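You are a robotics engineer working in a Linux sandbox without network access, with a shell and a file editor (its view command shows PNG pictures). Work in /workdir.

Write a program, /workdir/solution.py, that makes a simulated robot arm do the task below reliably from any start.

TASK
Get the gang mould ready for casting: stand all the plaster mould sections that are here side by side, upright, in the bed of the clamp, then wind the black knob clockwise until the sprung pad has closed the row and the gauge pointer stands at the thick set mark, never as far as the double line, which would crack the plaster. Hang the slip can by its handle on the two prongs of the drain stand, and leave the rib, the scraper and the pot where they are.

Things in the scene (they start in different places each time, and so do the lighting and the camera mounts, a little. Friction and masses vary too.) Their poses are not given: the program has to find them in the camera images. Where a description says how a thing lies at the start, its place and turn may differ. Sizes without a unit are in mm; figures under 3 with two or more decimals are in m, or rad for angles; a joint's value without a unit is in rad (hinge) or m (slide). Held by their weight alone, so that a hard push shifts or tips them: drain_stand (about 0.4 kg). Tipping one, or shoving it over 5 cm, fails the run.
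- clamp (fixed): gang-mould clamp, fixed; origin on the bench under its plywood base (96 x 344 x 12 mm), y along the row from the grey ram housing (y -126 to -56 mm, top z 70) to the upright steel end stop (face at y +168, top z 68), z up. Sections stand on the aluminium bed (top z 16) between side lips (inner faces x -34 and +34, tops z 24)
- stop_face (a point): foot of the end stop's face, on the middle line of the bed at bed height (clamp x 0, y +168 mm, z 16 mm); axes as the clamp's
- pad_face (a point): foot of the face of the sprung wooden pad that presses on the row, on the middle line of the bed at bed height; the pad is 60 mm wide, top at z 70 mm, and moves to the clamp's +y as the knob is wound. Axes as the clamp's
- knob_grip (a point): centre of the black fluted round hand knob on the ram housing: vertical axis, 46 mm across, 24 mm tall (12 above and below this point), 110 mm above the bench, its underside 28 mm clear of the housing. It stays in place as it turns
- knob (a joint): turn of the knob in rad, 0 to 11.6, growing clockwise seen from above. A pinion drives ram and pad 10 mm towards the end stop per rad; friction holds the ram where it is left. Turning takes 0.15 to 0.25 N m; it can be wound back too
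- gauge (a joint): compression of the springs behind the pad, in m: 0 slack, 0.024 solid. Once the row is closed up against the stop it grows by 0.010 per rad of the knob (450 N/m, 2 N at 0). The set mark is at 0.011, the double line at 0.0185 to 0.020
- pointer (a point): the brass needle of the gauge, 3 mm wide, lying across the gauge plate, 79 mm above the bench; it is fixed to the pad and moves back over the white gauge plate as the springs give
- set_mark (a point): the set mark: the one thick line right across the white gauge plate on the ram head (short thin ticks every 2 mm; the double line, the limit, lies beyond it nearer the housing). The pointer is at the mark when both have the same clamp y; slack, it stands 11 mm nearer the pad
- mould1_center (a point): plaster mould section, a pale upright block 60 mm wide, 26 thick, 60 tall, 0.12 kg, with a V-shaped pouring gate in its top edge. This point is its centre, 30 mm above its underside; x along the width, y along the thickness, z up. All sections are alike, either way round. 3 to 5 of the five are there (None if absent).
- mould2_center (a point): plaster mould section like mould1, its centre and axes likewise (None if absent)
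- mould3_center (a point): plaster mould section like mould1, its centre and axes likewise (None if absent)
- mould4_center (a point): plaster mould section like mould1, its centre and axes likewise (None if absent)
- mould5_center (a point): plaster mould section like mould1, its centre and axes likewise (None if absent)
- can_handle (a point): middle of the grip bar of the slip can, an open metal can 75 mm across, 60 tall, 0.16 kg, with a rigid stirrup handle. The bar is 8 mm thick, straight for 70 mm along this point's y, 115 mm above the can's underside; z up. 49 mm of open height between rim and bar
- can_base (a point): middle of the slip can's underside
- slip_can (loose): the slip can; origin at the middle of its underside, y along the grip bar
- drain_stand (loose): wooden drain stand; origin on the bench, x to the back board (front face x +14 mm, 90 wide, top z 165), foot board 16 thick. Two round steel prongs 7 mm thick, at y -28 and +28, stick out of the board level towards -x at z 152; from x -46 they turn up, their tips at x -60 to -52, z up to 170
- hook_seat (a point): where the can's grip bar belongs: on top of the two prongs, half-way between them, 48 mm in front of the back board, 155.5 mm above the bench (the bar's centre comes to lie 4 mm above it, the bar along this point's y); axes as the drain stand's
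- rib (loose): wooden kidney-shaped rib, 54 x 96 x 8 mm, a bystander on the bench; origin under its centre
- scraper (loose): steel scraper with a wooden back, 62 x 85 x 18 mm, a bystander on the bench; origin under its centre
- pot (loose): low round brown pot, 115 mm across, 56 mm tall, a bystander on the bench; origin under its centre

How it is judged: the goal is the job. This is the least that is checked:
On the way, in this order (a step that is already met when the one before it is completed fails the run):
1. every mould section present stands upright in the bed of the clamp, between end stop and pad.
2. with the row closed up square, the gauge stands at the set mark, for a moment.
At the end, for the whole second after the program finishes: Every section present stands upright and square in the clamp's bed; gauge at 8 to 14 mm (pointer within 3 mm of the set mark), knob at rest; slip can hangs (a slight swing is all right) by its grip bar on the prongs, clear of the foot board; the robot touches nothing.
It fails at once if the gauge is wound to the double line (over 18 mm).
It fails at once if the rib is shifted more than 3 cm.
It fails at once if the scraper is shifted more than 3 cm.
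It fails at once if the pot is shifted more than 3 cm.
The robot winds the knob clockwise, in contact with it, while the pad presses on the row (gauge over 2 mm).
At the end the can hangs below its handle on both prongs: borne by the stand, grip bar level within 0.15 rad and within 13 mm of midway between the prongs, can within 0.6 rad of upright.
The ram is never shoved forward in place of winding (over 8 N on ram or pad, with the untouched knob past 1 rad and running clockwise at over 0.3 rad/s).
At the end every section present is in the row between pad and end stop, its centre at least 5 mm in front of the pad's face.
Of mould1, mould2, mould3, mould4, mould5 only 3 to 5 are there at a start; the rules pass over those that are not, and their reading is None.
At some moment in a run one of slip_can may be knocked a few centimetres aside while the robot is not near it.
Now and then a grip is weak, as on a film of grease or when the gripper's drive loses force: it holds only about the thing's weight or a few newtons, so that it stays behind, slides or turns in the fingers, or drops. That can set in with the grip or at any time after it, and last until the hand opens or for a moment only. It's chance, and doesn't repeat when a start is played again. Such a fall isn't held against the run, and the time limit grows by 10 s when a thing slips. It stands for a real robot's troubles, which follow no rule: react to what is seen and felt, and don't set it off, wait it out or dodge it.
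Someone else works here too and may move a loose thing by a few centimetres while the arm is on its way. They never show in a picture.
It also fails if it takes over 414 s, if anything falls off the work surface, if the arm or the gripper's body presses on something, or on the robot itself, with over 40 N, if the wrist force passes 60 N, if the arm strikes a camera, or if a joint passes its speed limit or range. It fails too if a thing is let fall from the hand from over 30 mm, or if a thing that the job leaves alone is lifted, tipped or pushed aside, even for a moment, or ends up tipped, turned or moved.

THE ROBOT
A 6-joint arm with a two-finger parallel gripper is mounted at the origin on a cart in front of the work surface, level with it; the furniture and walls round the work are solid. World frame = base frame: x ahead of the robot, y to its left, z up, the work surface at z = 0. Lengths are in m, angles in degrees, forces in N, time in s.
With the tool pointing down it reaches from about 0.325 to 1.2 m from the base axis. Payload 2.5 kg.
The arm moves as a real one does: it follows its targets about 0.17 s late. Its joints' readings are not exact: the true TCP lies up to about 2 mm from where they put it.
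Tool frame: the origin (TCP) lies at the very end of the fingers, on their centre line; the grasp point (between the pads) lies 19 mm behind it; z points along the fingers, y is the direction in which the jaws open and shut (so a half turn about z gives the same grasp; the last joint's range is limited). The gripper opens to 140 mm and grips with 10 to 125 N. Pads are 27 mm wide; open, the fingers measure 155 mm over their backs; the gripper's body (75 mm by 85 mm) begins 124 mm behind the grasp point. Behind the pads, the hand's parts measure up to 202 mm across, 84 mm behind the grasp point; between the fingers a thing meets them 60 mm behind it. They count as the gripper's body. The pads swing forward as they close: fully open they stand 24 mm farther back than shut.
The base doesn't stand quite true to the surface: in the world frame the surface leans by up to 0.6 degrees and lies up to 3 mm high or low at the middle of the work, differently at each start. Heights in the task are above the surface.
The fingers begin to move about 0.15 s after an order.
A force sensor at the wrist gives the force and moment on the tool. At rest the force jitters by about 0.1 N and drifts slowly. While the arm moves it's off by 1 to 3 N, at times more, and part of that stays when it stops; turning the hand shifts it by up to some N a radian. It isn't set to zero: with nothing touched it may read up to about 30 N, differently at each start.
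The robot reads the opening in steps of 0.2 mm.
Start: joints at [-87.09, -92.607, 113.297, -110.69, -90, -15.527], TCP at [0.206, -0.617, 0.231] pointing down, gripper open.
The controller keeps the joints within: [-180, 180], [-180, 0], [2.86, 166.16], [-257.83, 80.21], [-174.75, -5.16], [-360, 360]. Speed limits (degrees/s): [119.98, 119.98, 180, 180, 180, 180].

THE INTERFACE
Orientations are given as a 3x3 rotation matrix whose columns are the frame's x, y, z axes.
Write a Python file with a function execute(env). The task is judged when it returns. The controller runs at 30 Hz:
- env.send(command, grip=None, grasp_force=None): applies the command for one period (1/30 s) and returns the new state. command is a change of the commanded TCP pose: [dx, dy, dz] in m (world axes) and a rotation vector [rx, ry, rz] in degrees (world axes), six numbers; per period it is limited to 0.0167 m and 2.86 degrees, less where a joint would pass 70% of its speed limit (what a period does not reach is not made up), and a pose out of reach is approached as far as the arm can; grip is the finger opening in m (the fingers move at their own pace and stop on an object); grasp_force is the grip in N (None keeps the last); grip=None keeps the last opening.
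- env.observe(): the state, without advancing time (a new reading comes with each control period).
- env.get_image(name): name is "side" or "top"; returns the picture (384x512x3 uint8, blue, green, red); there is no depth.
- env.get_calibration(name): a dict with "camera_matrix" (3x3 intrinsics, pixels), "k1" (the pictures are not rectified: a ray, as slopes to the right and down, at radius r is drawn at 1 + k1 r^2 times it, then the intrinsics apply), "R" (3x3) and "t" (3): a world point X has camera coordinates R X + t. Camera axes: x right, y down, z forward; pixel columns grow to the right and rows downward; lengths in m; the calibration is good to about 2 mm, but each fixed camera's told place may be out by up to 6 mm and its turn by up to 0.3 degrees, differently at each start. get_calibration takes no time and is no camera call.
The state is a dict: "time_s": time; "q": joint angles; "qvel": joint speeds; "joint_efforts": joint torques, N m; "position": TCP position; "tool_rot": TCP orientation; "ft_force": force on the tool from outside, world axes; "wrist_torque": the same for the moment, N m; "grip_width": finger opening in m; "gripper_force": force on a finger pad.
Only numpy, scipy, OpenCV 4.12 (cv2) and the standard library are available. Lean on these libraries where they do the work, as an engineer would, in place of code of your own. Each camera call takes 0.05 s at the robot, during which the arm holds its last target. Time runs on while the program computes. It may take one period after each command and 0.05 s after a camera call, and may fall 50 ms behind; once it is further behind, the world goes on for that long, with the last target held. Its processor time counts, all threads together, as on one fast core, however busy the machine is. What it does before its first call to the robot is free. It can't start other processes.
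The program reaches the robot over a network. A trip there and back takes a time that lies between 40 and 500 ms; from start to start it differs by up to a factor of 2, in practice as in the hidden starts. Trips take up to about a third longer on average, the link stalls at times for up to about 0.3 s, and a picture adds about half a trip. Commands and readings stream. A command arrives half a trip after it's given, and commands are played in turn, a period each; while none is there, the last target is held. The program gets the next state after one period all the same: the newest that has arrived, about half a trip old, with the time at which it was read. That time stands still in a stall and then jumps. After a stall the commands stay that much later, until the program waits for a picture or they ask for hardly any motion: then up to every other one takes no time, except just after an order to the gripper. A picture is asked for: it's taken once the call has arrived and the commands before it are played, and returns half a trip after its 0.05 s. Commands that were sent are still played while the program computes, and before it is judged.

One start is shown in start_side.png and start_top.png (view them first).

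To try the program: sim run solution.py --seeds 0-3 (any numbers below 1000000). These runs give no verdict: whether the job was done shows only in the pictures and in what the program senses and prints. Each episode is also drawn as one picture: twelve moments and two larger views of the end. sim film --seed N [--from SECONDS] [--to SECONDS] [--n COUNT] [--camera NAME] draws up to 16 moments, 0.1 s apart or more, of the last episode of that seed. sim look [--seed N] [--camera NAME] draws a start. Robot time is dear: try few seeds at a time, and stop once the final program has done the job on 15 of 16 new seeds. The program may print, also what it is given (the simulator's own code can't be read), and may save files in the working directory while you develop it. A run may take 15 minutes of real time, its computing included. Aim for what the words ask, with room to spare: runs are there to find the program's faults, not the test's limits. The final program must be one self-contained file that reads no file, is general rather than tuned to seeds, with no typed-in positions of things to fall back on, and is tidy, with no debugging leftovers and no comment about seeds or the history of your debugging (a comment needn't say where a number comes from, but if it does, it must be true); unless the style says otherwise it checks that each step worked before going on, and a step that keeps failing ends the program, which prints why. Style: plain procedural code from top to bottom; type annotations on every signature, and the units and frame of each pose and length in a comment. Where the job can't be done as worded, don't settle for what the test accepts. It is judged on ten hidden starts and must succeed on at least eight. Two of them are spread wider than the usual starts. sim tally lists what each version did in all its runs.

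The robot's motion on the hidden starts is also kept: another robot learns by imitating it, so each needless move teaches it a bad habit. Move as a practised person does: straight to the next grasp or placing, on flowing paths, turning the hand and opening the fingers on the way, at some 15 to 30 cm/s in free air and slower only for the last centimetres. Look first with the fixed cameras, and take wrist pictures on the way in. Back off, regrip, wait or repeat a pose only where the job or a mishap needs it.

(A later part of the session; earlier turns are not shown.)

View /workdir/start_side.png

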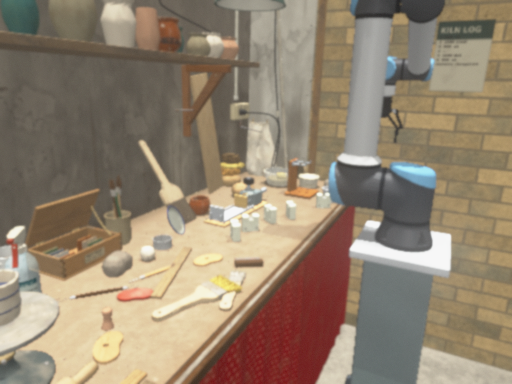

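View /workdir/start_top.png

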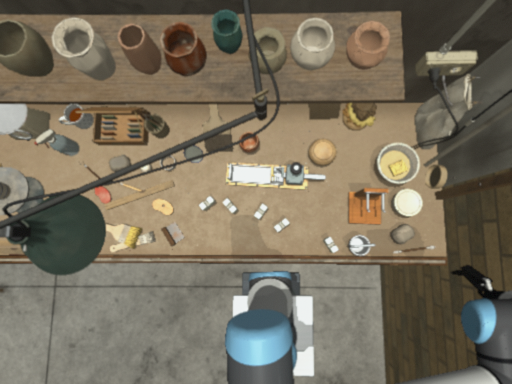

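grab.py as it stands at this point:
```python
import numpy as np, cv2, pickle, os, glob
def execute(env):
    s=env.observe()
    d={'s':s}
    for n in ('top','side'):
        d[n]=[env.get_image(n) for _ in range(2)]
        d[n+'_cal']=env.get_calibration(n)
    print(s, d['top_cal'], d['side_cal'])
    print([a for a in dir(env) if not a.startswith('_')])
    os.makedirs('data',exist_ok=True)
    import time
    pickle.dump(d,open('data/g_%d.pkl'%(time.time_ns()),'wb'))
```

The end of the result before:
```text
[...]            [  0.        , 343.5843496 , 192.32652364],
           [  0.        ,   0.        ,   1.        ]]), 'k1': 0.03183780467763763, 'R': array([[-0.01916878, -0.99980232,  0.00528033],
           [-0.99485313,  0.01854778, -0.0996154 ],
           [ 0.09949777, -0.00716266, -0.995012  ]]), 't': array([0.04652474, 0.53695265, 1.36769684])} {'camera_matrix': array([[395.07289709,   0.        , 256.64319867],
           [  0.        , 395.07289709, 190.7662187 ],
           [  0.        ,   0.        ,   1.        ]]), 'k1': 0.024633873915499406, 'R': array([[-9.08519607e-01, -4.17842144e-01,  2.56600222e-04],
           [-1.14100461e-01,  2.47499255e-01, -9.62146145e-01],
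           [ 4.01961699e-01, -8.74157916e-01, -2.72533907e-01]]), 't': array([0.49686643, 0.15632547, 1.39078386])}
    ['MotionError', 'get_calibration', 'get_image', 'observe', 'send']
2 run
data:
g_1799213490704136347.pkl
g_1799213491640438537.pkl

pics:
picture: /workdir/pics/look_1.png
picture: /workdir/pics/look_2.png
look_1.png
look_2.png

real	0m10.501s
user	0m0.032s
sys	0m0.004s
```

```bash
cd /workdir; for s in 4 5 6 7 8 9 10 11 12 13 14 15; do sim look --seed $s --camera top; done; python3 -c "
import cv2,glob
for f in sorted(glob.glob('pics/*')): print(f, cv2.imread(f).shape)"
```

View /workdir/pics/look_1.png

```text
picture: /workdir/pics/look_3.png
picture: /workdir/pics/look_4.png
picture: /workdir/pics/look_5.png
picture: /workdir/pics/look_6.png
picture: /workdir/pics/look_7.png
picture: /workdir/pics/look_8.png
picture: /workdir/pics/look_9.png
picture: /workdir/pics/look_10.png
picture: /workdir/pics/look_11.png
picture: /workdir/pics/look_12.png
picture: /workdir/pics/look_13.png
picture: /workdir/pics/look_14.png
pics/look_1.png (384, 512, 3)
pics/look_10.png (384, 512, 3)
pics/look_11.png (384, 512, 3)
pics/look_12.png (384, 512, 3)
pics/look_13.png (384, 512, 3)
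pics/look_14.png (384, 512, 3)
pics/look_2.png (384, 512, 3)
pics/look_3.png (384, 512, 3)
pics/look_4.png (384, 512, 3)
pics/look_5.png (384, 512, 3)
pics/look_6.png (384, 512, 3)
pics/look_7.png (384, 512, 3)
pics/look_8.png (384, 512, 3)
pics/look_9.png (384, 512, 3)
```

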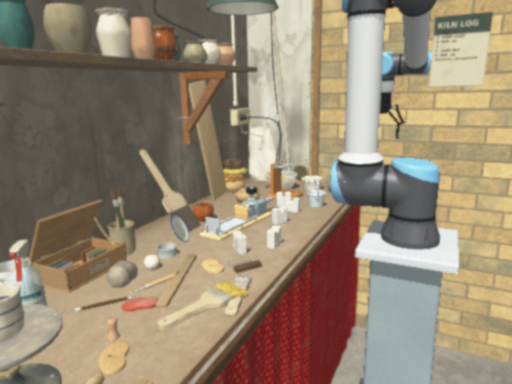

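```bash
cd /workdir; python3 -c "
import cv2,numpy as np
ims=[cv2.resize(cv2.imread('pics/look_%d.png'%i)[110:290,130:450],None,fx=2,fy=2,interpolation=cv2.INTER_CUBIC) for i in range(3,15)]
cv2.imwrite('m.png',np.vstack([np.hstack(ims[i:i+3]) for i in range(0,12,3)]))"
```

View /workdir/m.png

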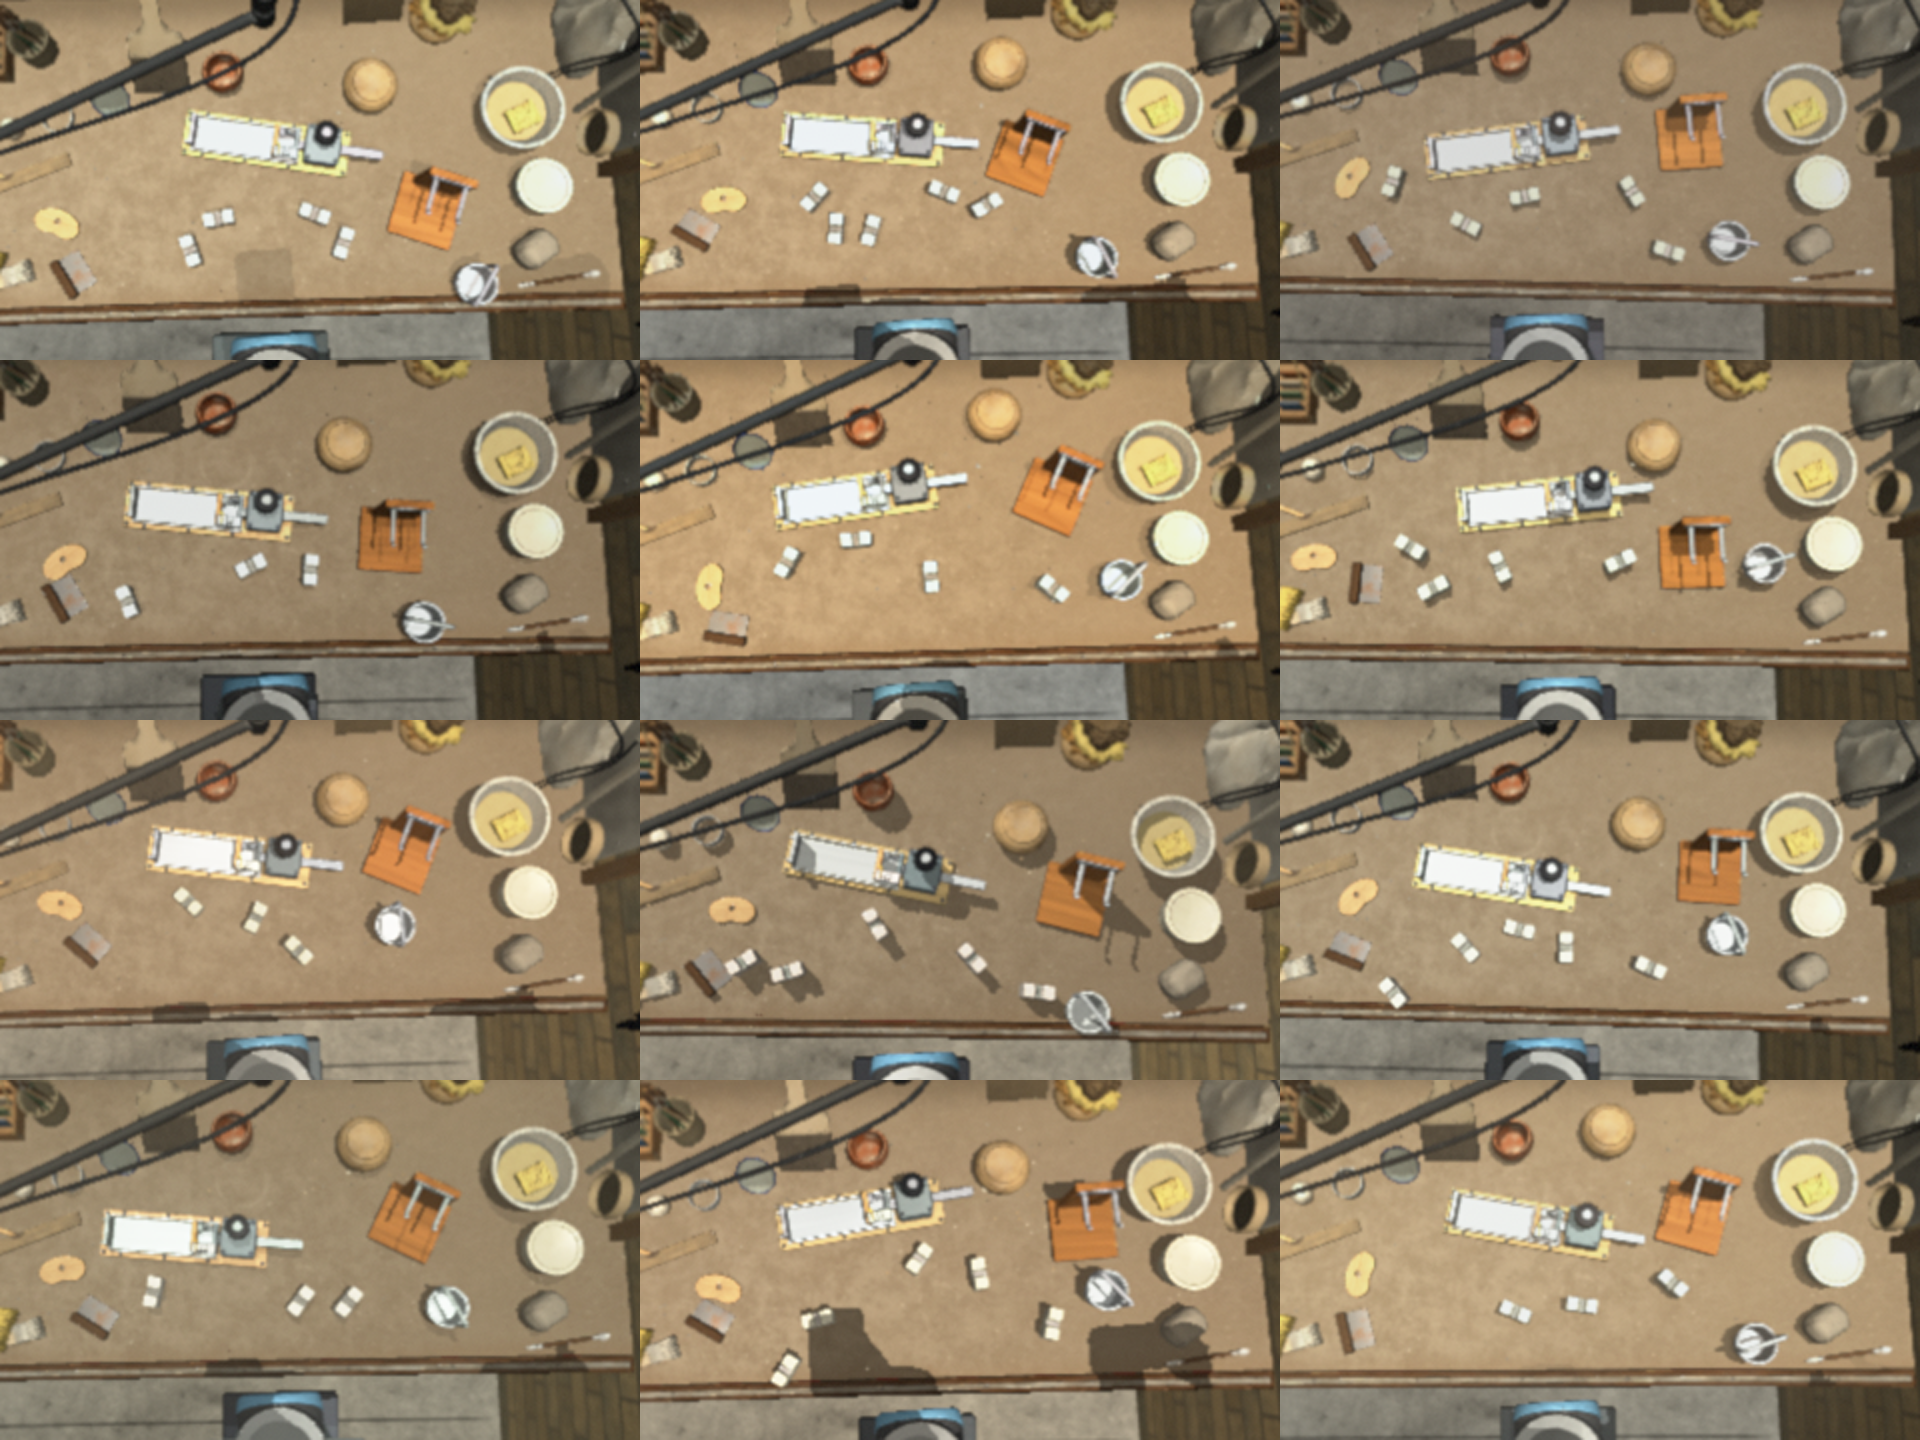

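```bash
cd /workdir; rm data/*; cat > grab.py <<'E'
import numpy as np, pickle, os, time
def execute(env):
    d={'s':env.observe()}
    for n in ('top','side'):
        d[n]=env.get_image(n)
        d[n+'_cal']=env.get_calibration(n)
    print(env.send([0]*6)['time_s'])
    pickle.dump(d,open('data/g_%d.pkl'%(time.time_ns()),'wb'))
E
for s in $(seq 0 23); do sim run grab.py --seeds $s | grep -v peaks | tr '\n' ' '; echo; mv data/g_* data/s$s.pkl; done
cat > util.py <<'E'
import numpy as np, cv2, pickle
def load(s): return pickle.load(open(f'data/s{s}.pkl','rb'))
def proj(c,X):
    P=np.asarray(X,float)@c['R'].T+c['t']; p=P[...,:2]/P[...,2:]
    p=p*(1+c['k1']*(p**2).sum(-1,keepdims=True)); K=c['camera_matrix']
    return p*K[0,0]+K[:2,2]
def ray(c,uv):
    K=c['camera_matrix']; d=(np.asarray(uv,float)-K[:2,2])/K[0,0]; p=d.copy()
    for _ in range(5): p=d/(1+c['k1']*(p**2).sum(-1,keepdims=True))
    return -c['R'].T@c['t'], np.concatenate([p,np.ones_like(p[...,:1])],-1)@c['R']
def tri(d,a,b):
    o1,d1=ray(d['top_cal'],a);o2,d2=ray(d['side_cal'],b)
    s=np.linalg.lstsq(np.c_[d1,-d2],o2-o1,rcond=None)[0]
    return o1+s[0]*d1,o2+s[1]*d2
def onz(c,uv,z):
    o,d=ray(c,uv); return o+d*((z-o[2])/d[...,2:])
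E
python3 -c "
from util import *
d=load(0)
cv2.imwrite('m.png',cv2.resize(np.hstack([d['top'],d['side']]),None,fx=2,fy=2,interpolation=cv2.INTER_CUBIC))
for s in range(8):
  d=load(s);print(ray(d['top_cal'],[0,0])[0],ray(d['side_cal'],[0,0])[0])
"
```

View /workdir/m.png

```text
seed 0: ran (2.97 s)   printed:     1.2167 seed 0 drawn, picture: /workdir/pics/film_3_0.png 1 run 
seed 1: ran (3.29 s)   printed:     1.35 seed 1 drawn, picture: /workdir/pics/film_4_1.png 1 run 
seed 2: ran (3.27 s)   printed:     1.4583 seed 2 drawn, picture: /workdir/pics/film_5_2.png 1 run 
seed 3: ran (2.93 s)   printed:     1.1333 seed 3 drawn, picture: /workdir/pics/film_6_3.png 1 run 
seed 4: ran (2.73 s)   printed:     1.0917 seed 4 drawn, picture: /workdir/pics/film_7_4.png 1 run 
seed 5: ran (2.98 s)   printed:     1.2583 seed 5 drawn, picture: /workdir/pics/film_8_5.png 1 run 
seed 6: ran (2.83 s)   printed:     0.95 seed 6 drawn, picture: /workdir/pics/film_9_6.png 1 run 
seed 7: ran (3.07 s)   printed:     1.275 seed 7 drawn, picture: /workdir/pics/film_10_7.png 1 run 
seed 8: ran (3.51 s)   printed:     1.5833 seed 8 drawn, picture: /workdir/pics/film_11_8.png 1 run 
seed 9: ran (3.39 s)   printed:     1.5833 seed 9 drawn, picture: /workdir/pics/film_12_9.png 1 run 
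seed 10: ran (3.18 s)   printed:     1.3083 seed 10 drawn, picture: /workdir/pics/film_13_10.png 1 run 
seed 11: ran (3.34 s)   printed:     1.4 seed 11 drawn, picture: /workdir/pics/film_14_11.png 1 run 
seed 12: ran (2.84 s)   printed:     1.1333 seed 12 drawn, picture: /workdir/pics/film_15_12.png 1 run 
seed 13: ran (3.08 s)   printed:     1.25 seed 13 drawn, picture: /workdir/pics/film_16_13.png 1 run 
seed 14: ran (3.18 s)   printed:     1.3417 seed 14 drawn, picture: /workdir/pics/film_17_14.png 1 run 
seed 15: ran (2.97 s)   printed:     1.225 seed 15 drawn, picture: /workdir/pics/film_18_15.png 1 run 
seed 16: ran (2.64 s)   printed:     0.975 seed 16 drawn, picture: /workdir/pics/film_19_16.png 1 run 
seed 17: ran (3.38 s)   printed:     1.4917 seed 17 drawn, picture: /workdir/pics/film_20_17.png 1 run 
seed 18: ran (3.5 s)   printed:     1.6 seed 18 drawn, picture: /workdir/pics/film_21_18.png 1 run 
seed 19: ran (3.11 s)   printed:     1.3583 seed 19 drawn, picture: /workdir/pics/film_22_19.png 1 run 
seed 20: ran (2.59 s)   printed:     0.9667 seed 20 drawn, picture: /workdir/pics/film_23_20.png 1 run 
seed 21: ran (3.37 s)   printed:     1.5167 seed 21 drawn, picture: /workdir/pics/film_24_21.png 1 run 
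seed 22: ran (3.34 s)   printed:     1.525 seed 22 drawn, picture: /workdir/pics/film_25_22.png 1 run 
seed 23: ran (3.28 s)   printed:     1.45 seed 23 drawn, picture: /workdir/pics/film_26_23.png 1 run 
[0.38776353 0.04836451 1.42021177] [-0.11165457  1.37657718  0.51190896]
[0.39899806 0.04635261 1.41411786] [-0.08979214  1.38468602  0.52931621]
[0.37102959 0.02805348 1.44086978] [-0.09000072  1.37571214  0.52751482]
[0.37457315 0.03349713 1.43268502] [-0.1172242   1.37540954  0.51153138]
[0.39777294 0.04627474 1.41344133] [-0.10203433  1.38660009  0.52987666]
[0.36417155 0.03160337 1.43871672] [-0.083108    1.36977077  0.52144939]
[0.38196407 0.02273758 1.44407742] [-0.10510423  1.37342099  0.53529492]
[0.38200631 0.04305384 1.41038024] [-0.11229057  1.35632213  0.50493717]
```

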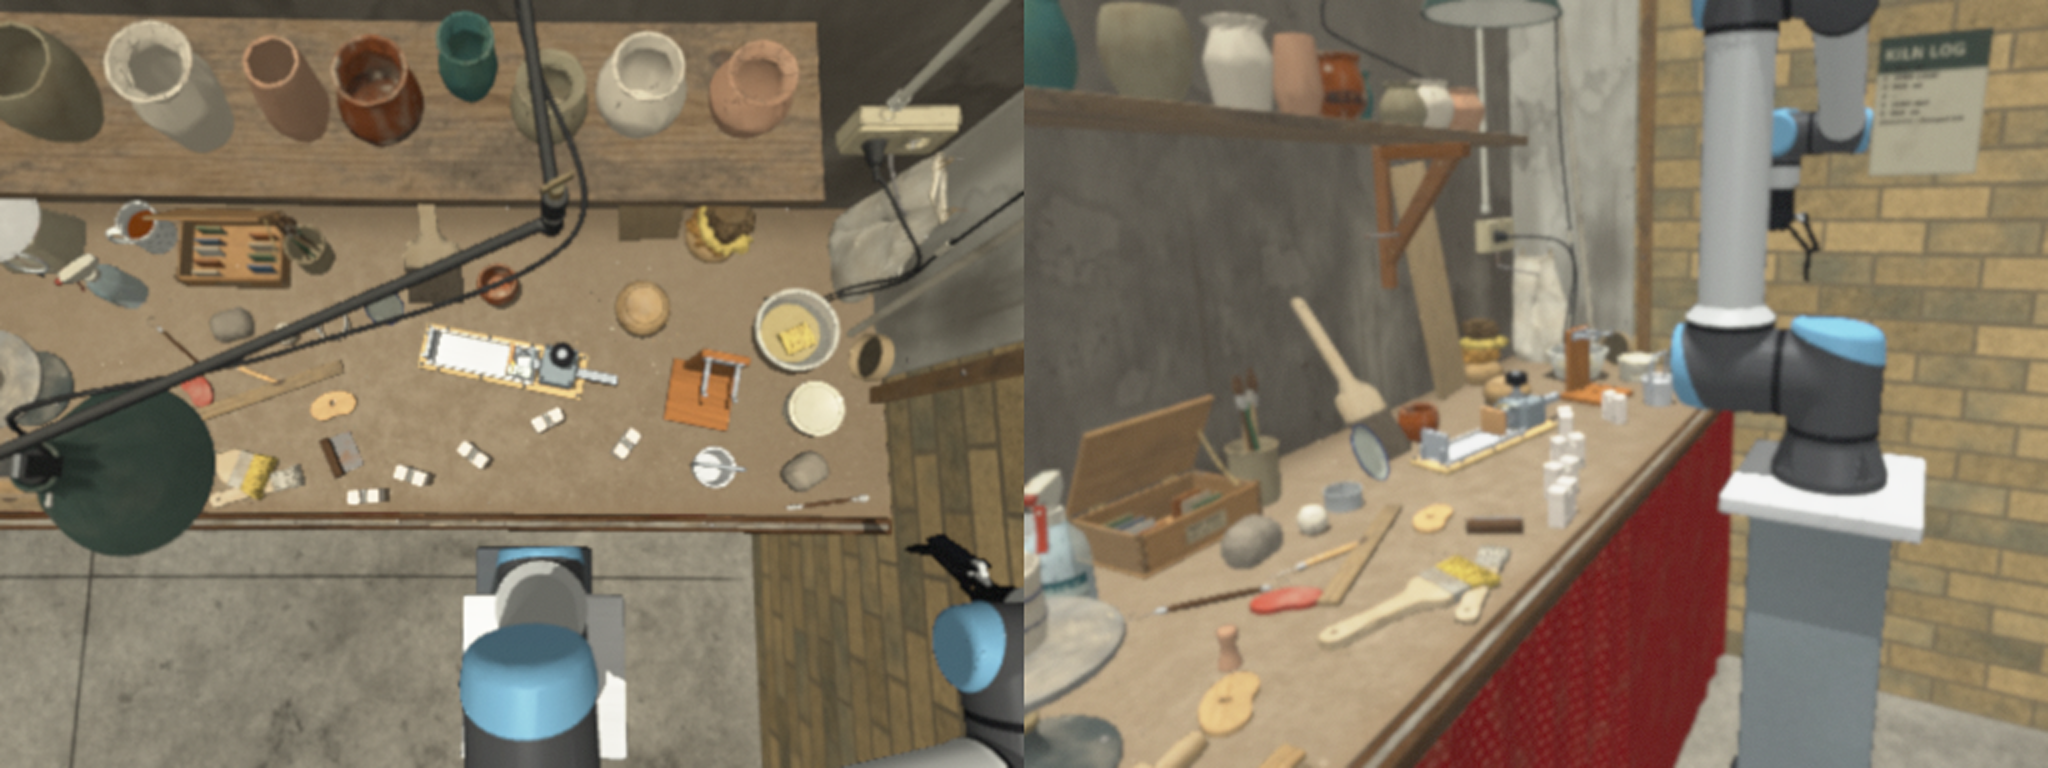

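```bash
cd /workdir; python3 -c "
from util import *
d=load(0)
print('shelf',tri(d,[412,99],[251,69]))
print('lamp',tri(d,[61,235],[233,5]))
print('knob',tri(d,[281,177],[246,187]))
print('edge',onz(d['top_cal'],np.array([[250,257],[440,260],[250,105]]),0))
ims=[cv2.resize(load(s)['top'][145:205,190:330],None,fx=7,fy=7,interpolation=cv2.INTER_CUBIC) for s in range(8)]
cv2.imwrite('m.png',np.vstack([np.hstack(ims[i:i+2]) for i in range(0,8,2)]))
"; python3 -c "
import cv2;print(cv2.imread('/workdir/pics/film_3_0.png').shape)"
```

View /workdir/m.png

View /workdir/pics/film_3_0.png

```text
shelf (array([ 0.73613112, -0.33298114,  0.58679329]), array([ 0.73405114, -0.3340265 ,  0.58640218]))
lamp (array([0.39396595, 0.45700174, 0.70291758]), array([0.38961437, 0.45431436, 0.70134897]))
knob (array([ 0.62266318, -0.03286281,  0.10759874]), array([ 0.61977916, -0.03423432,  0.1071675 ]))
edge [[ 0.31166125  0.08847316  0.        ]
 [ 0.30419905 -0.67524318  0.        ]
 [ 0.9562625   0.09228855  0.        ]]
(1125, 1200, 3)
```

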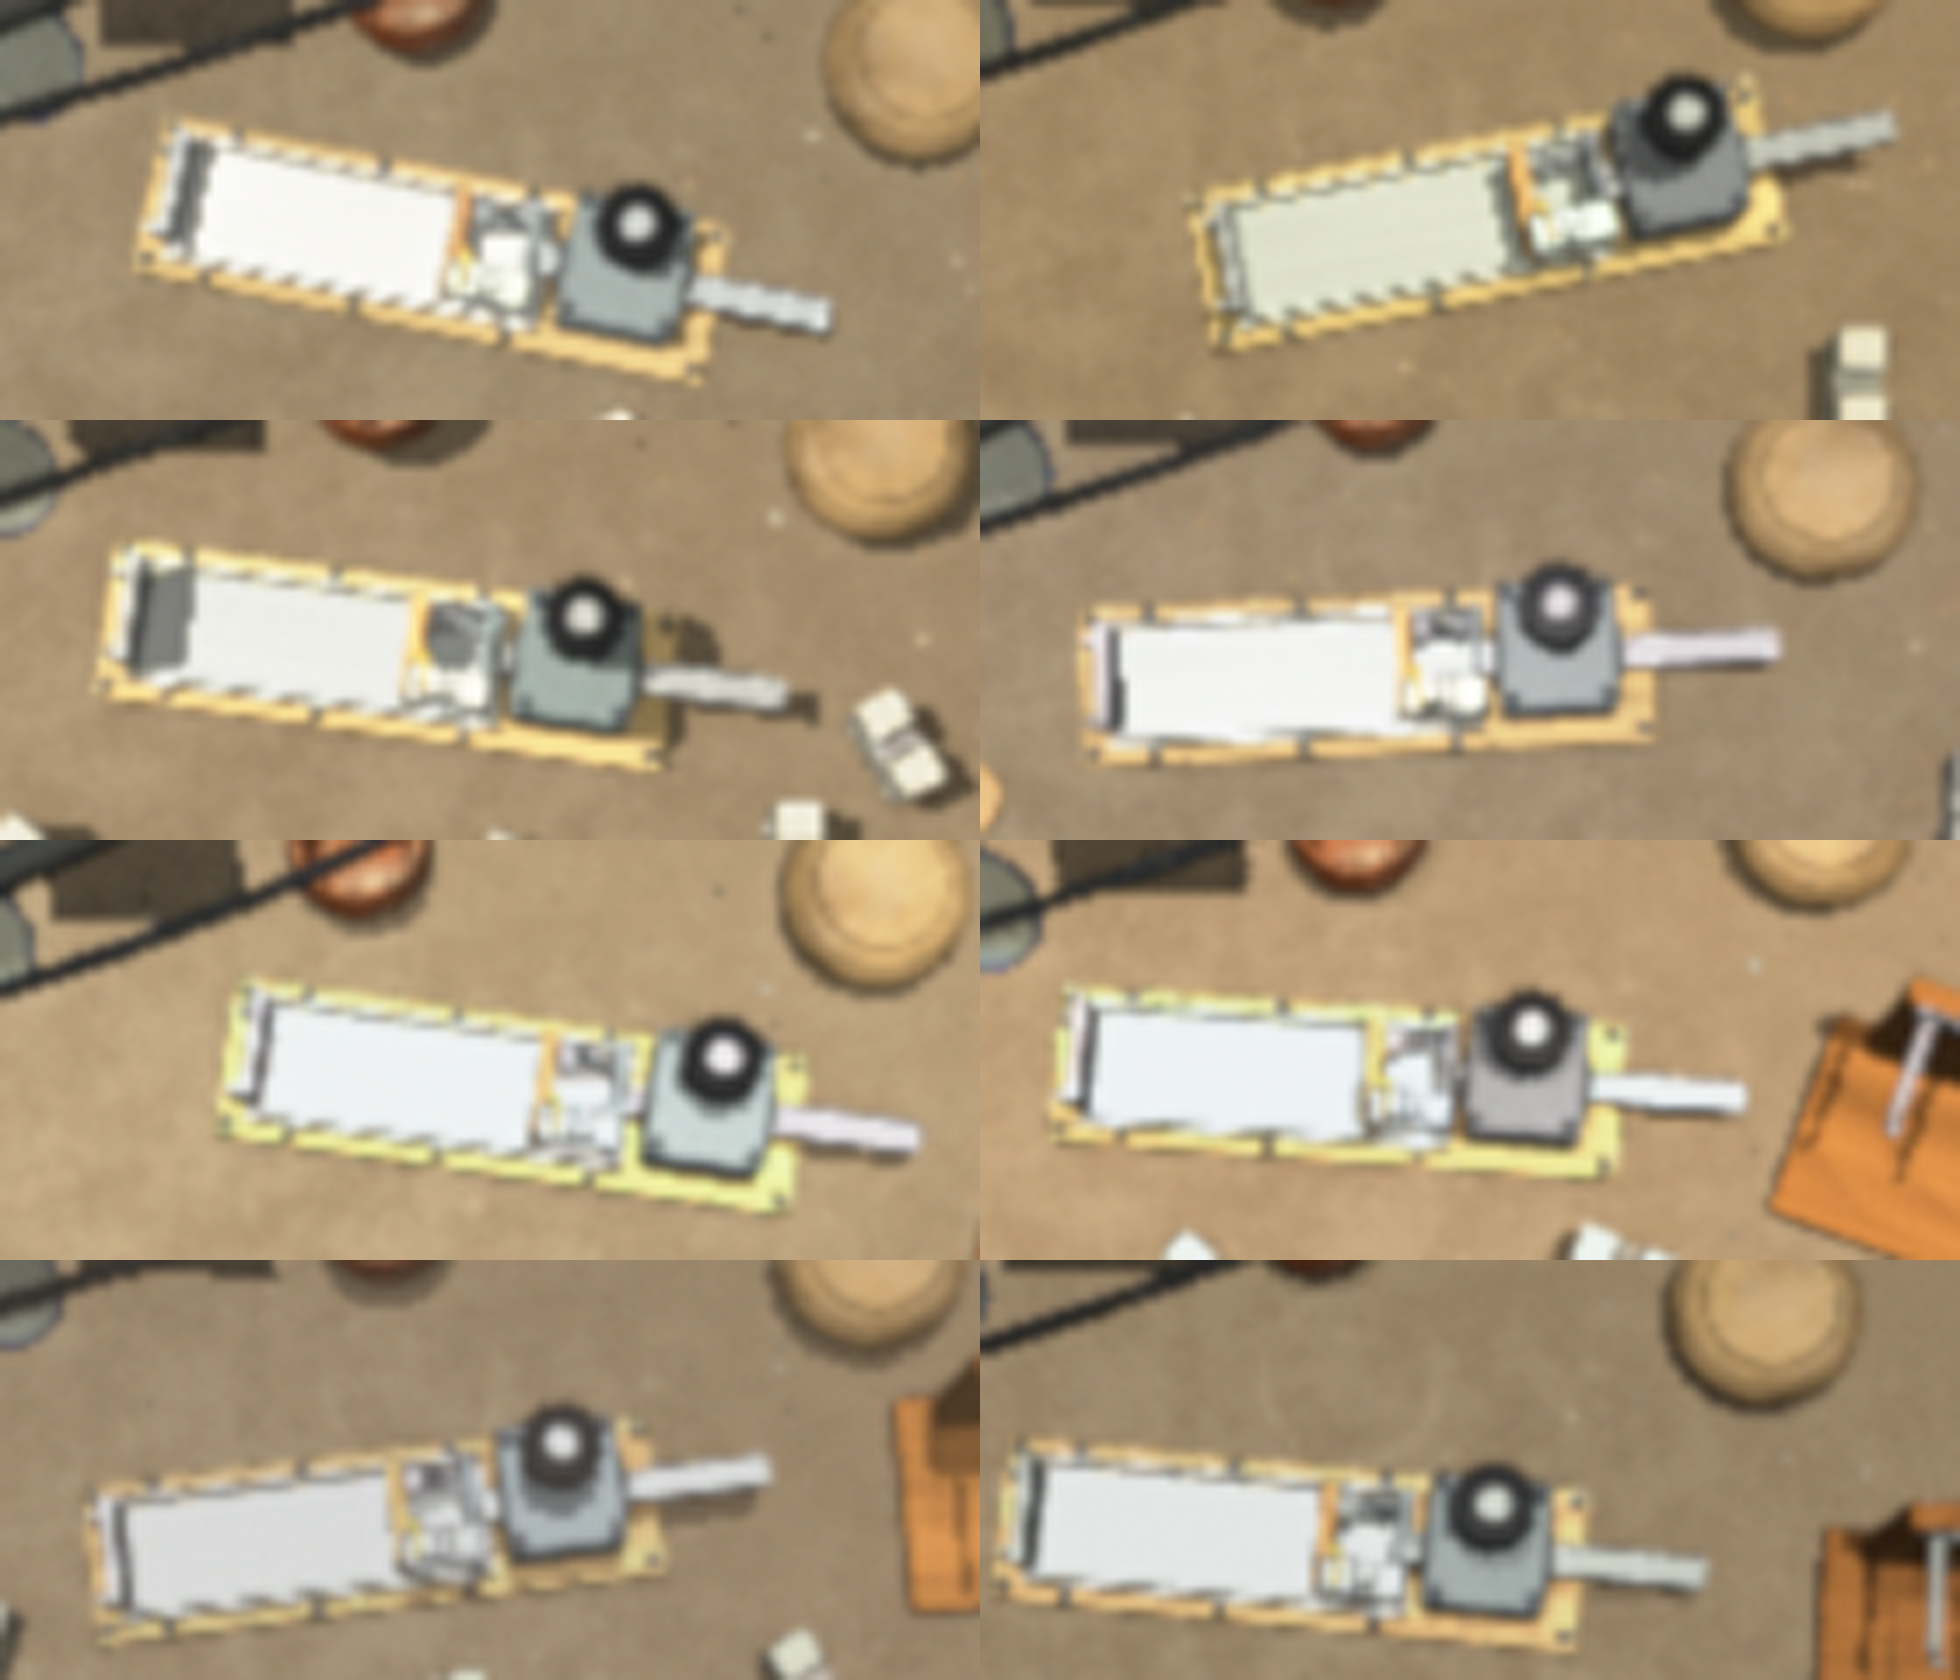

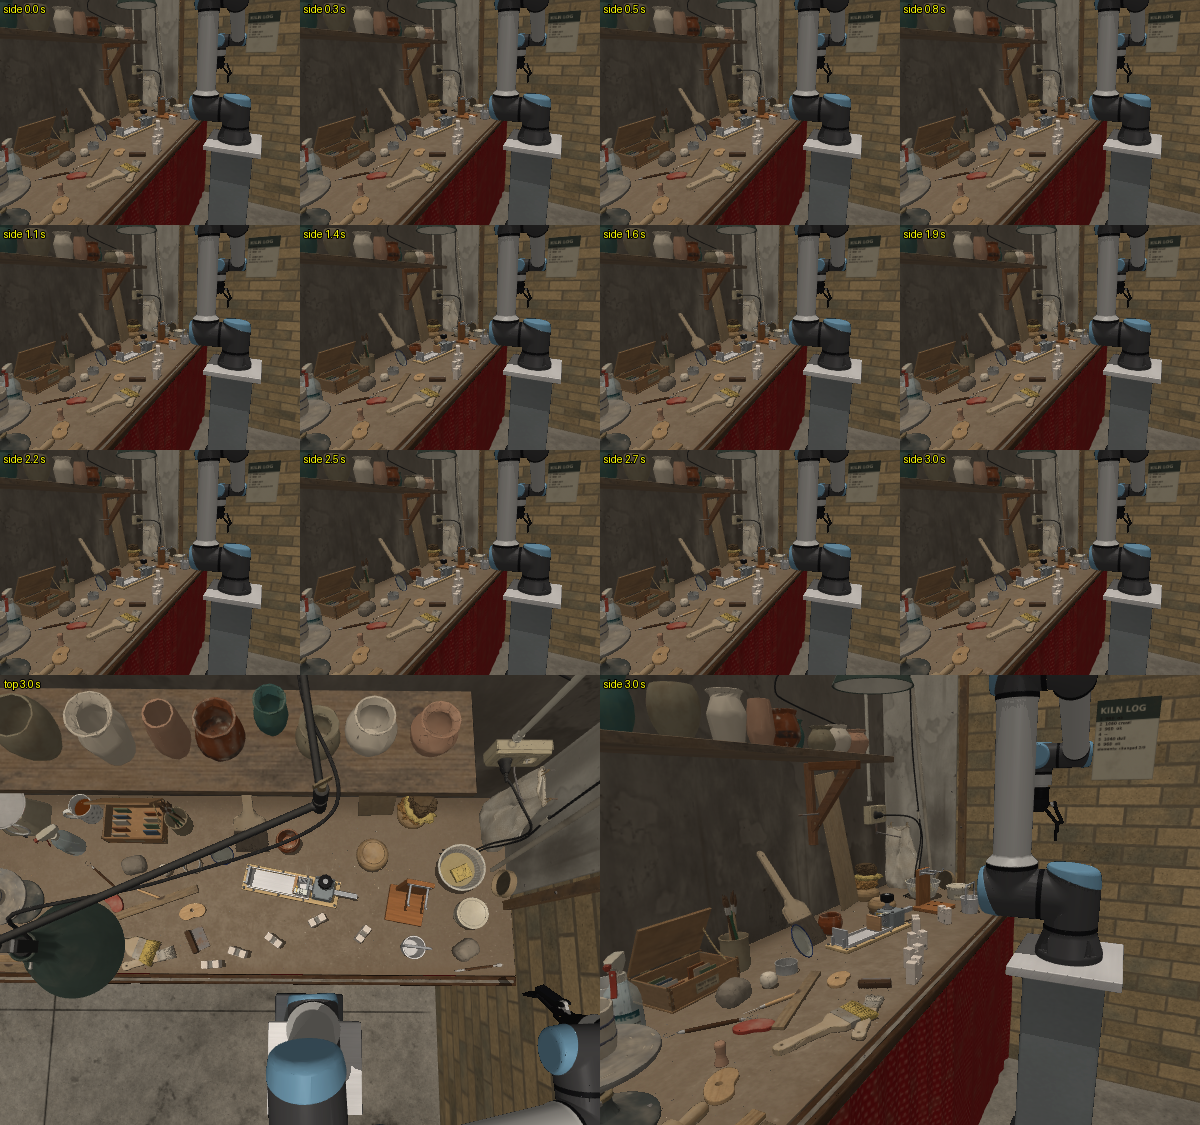

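```bash
cd /workdir; cat > exp1.py <<'E'
import numpy as np, pickle, time
from scipy.spatial.transform import Rotation as Ro
def execute(env):
    s=env.observe(); log=[]; pics=[]
    st={'p':s['position'].copy(),'yaw':np.degrees(np.arctan2(s['tool_rot'][1,1],s['tool_rot'][0,1]))}
    def send(p,yaw,g=None,f=None):
        s=env.send([*(p-st['p']),0,0,yaw-st['yaw']],g,f); st['p']=p.copy(); st['yaw']=yaw
        log.append((p.copy(),yaw,g,s)); return s
    def go(p,yaw,g=None,v=.25):
        p=np.array(p,float);p0=st['p'].copy();y0=st['yaw']
        n=int(30*1.57*max(np.linalg.norm(p-p0)/v,abs(yaw-y0)/75))+3
        for i in range(1,n+1):
            u=.5-.5*np.cos(np.pi*i/n); send(p0+(p-p0)*u,y0+(yaw-y0)*u,g)
    def hold(n,g=None):
        for i in range(n): s=send(st['p'],st['yaw'],g)
        return s
    def pic():
        hold(12)
        a=env.get_image('top');b=env.get_image('side');s=hold(1)
        pics.append(dict(top=a,side=b,s=s,p=st['p'].copy(),yaw=st['yaw'],top_cal=env.get_calibration('top'),side_cal=env.get_calibration('side')))
    pic()
    print(st)
    go([.40,-.30,.2],-180,.084);pic()
    go([.40,-.25,.10],-180,.084);pic()
    go([.40,-.25,.10],-135,.084);pic()
    go([.40,-.25,.10],-90,.084);pic()
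    go([.40,-.1,.10],-200,.084);pic()
    go([.45,.2,.10],-200,.084);pic()
    go([.45,.2,.10],-200,.14);hold(15);pic()
    go([.45,.2,.10],-200,.06);hold(20);pic()
    go([.45,.2,.10],-200,.03);hold(15);pic()
    go([.37,-.0,.10],-200,.0);pic()
    go([.37,-.0,.012],-200,.0);f0=hold(25)['ft_force']
    for i in range(400):
        s=send(st['p']-[0,0,.0001],st['yaw'])
        if s['ft_force'][2]-f0[2]>5:break
    hold(25)
    go([.37,-.0,.02],-200,.084);f0=hold(35)['ft_force']
    go([.37,-.0,.004],-200,.084);f0=hold(25)['ft_force']
    for i in range(400):
        s=send(st['p']-[0,0,.0001],st['yaw'])
        if s['ft_force'][2]-f0[2]>5:break
    hold(25)
    go([.37,-.0,.05],-200,.084)
    pickle.dump((log,pics),open('data/exp1.pkl','wb'))
E
sim run exp1.py --seeds 0; python3 -c "
from util import *
np.set_printoptions(precision=2,suppress=True,linewidth=200)
log,pics=pickle.load(open('data/exp1.pkl','rb'))
for i,(p,y,g,s) in enumerate(log):
  if (i<130 and i%3==0) or i%10==0: print(i,round(s['time_s'],2),p*1e3,round(y,1),s['position']*1e3,s['ft_force'],s['wrist_torque'],g,round(s['grip_width']*1e3,1),round(s['q'][5],1))
rows=[]
for n in ('top','side'):
  ims=[]
  for d in pics[:10]:
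    u,v=proj(d[n+'_cal'],d['p']+[0,0,.06]).astype(int)+50
    ims.append(cv2.resize(cv2.copyMakeBorder(d[n],50,50,50,50,0)[v-40:v+40,u-40:u+40],None,fx=5,fy=5,interpolation=cv2.INTER_CUBIC))
  rows+=[np.hstack(ims[:5]),np.hstack(ims[5:])]
cv2.imwrite('m.png',np.vstack(rows))
"
```

View /workdir/m.png

```text
seed 0: stopped at 39.11 s: the force at the wrist passed 60 N (39.11 s)
  peaks (forces smoothed over 0.04 s; joint_speed as a share of its limit): {'wrist_N': 61.52, 'joint_speed': 0.45}; upsets: ['slip_can knocked at 38.7 s']
  printed:
    {'p': array([ 0.20555952, -0.61662874,  0.23119381]), 'yaw': np.float64(-161.5605098477113)}
seed 0 drawn, picture: /workdir/pics/film_27_0.png
1 run
Traceback (most recent call last):
  File "<string>", line 4, in <module>
    log,pics=pickle.load(open('data/exp1.pkl','rb'))
                         ~~~~^^^^^^^^^^^^^^^^^^^^^^
FileNotFoundError: [Errno 2] No such file or directory: 'data/exp1.pkl'
```

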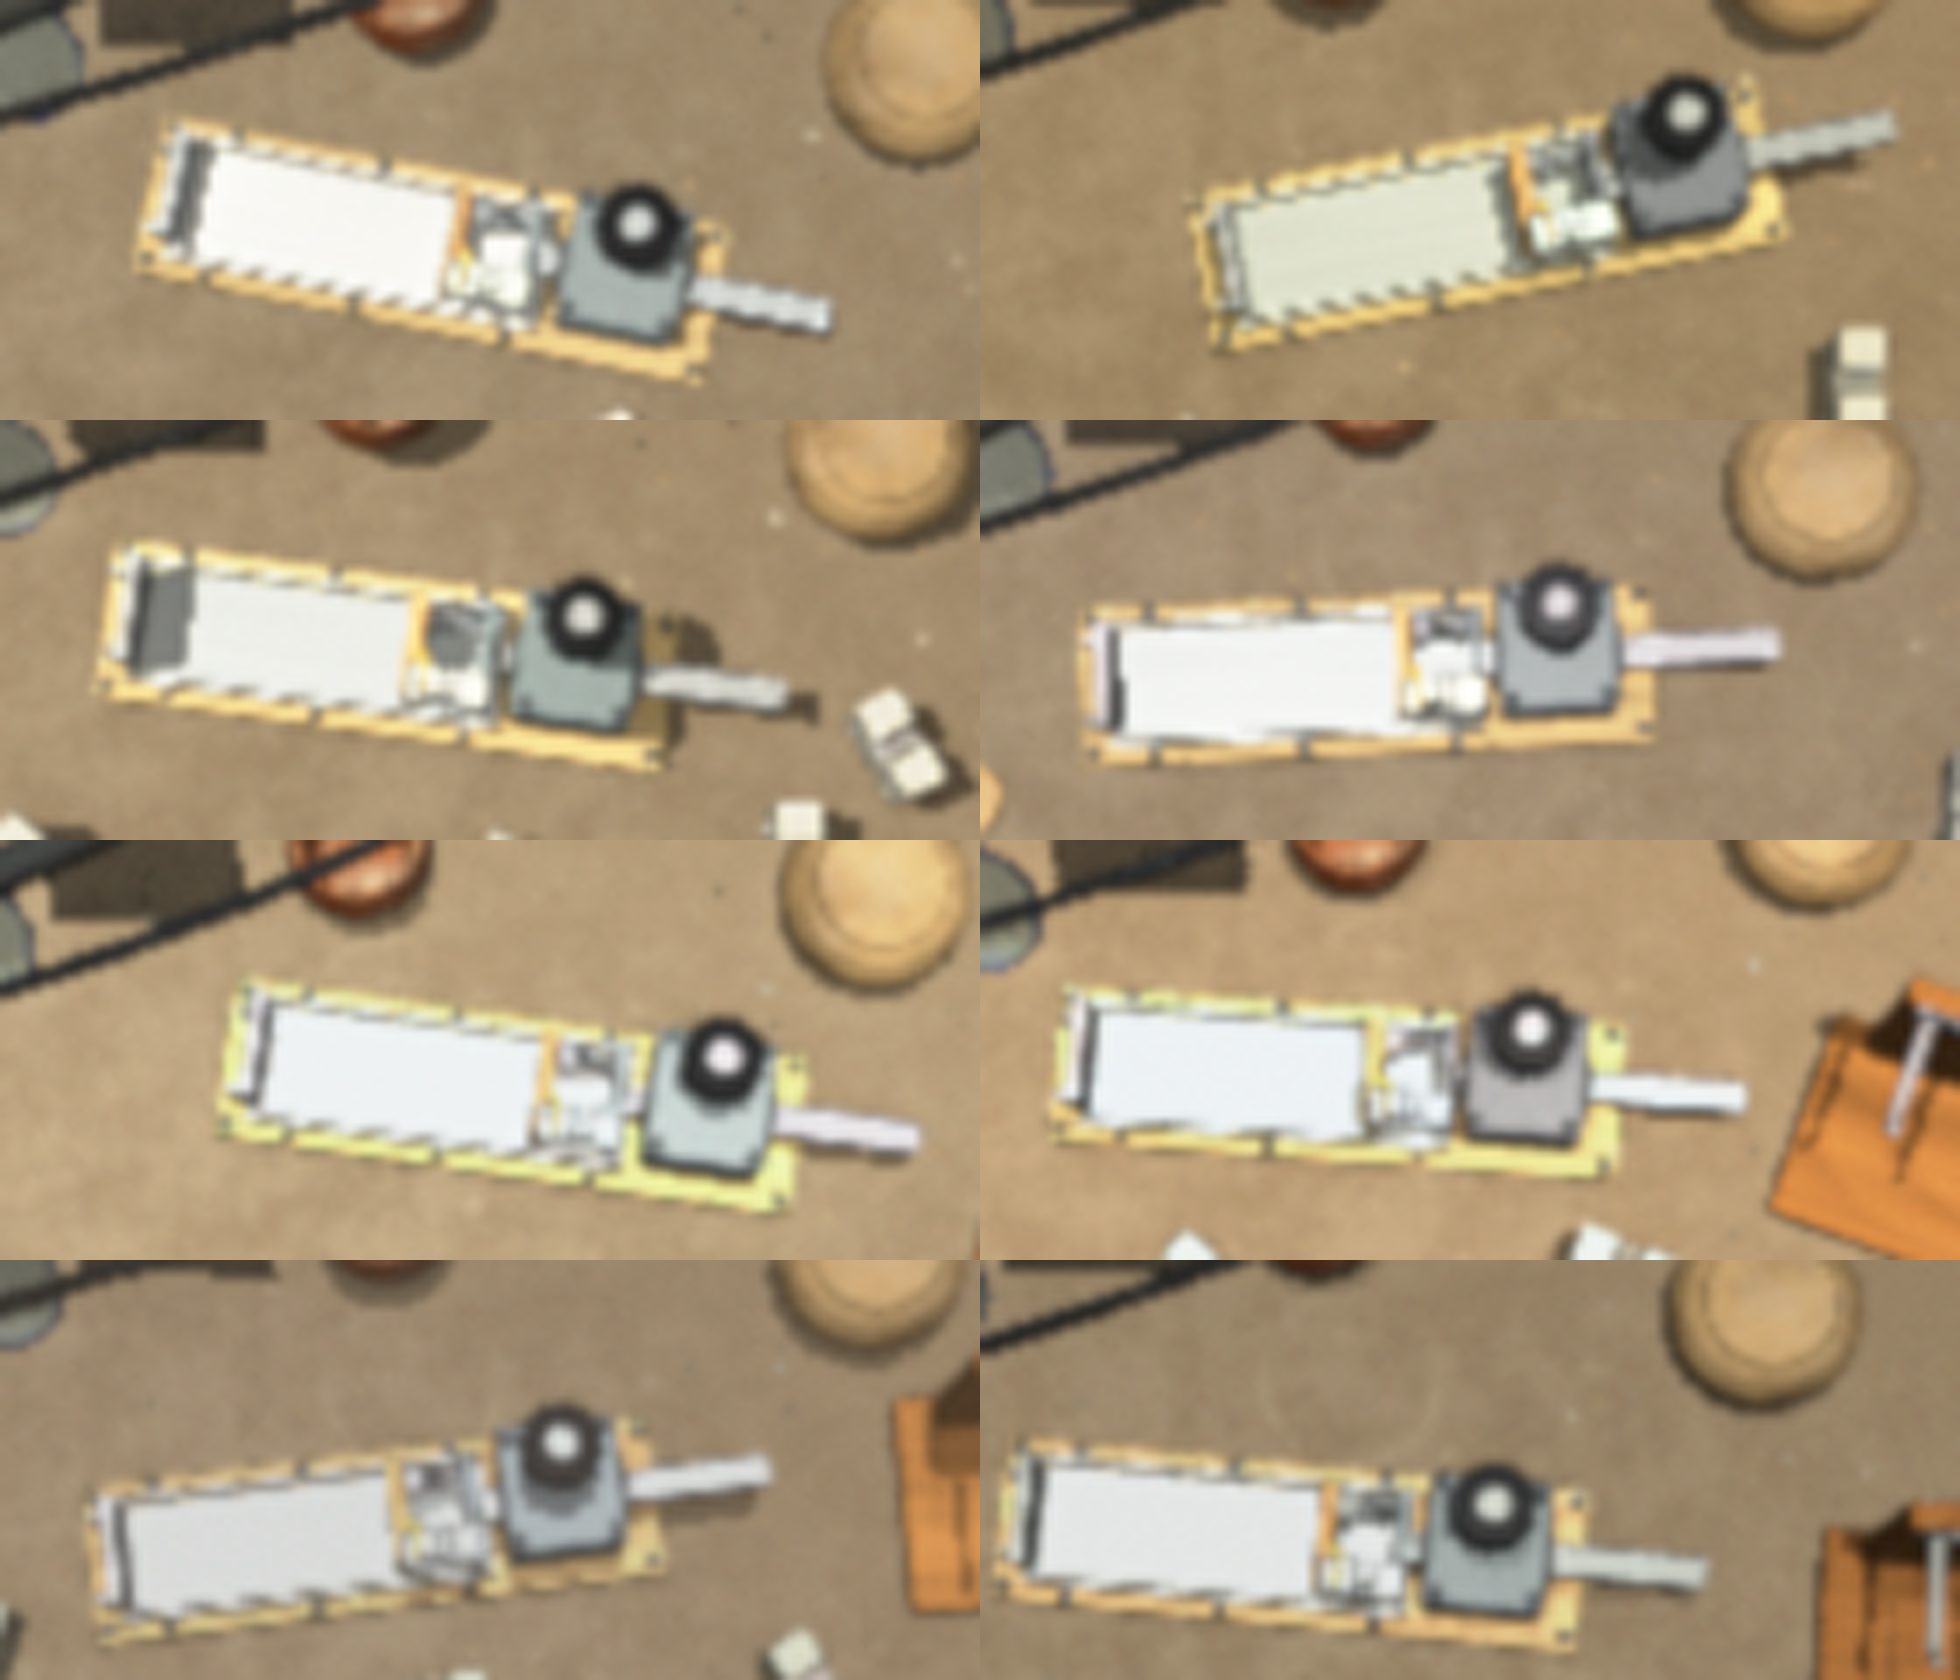

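```bash
cd /workdir; sim film --seed 0 --from 28 --to 39.1 --n 6 --camera side
```

```text
picture: /workdir/pics/part_0_0.png
```

View /workdir/pics/part_0_0.png

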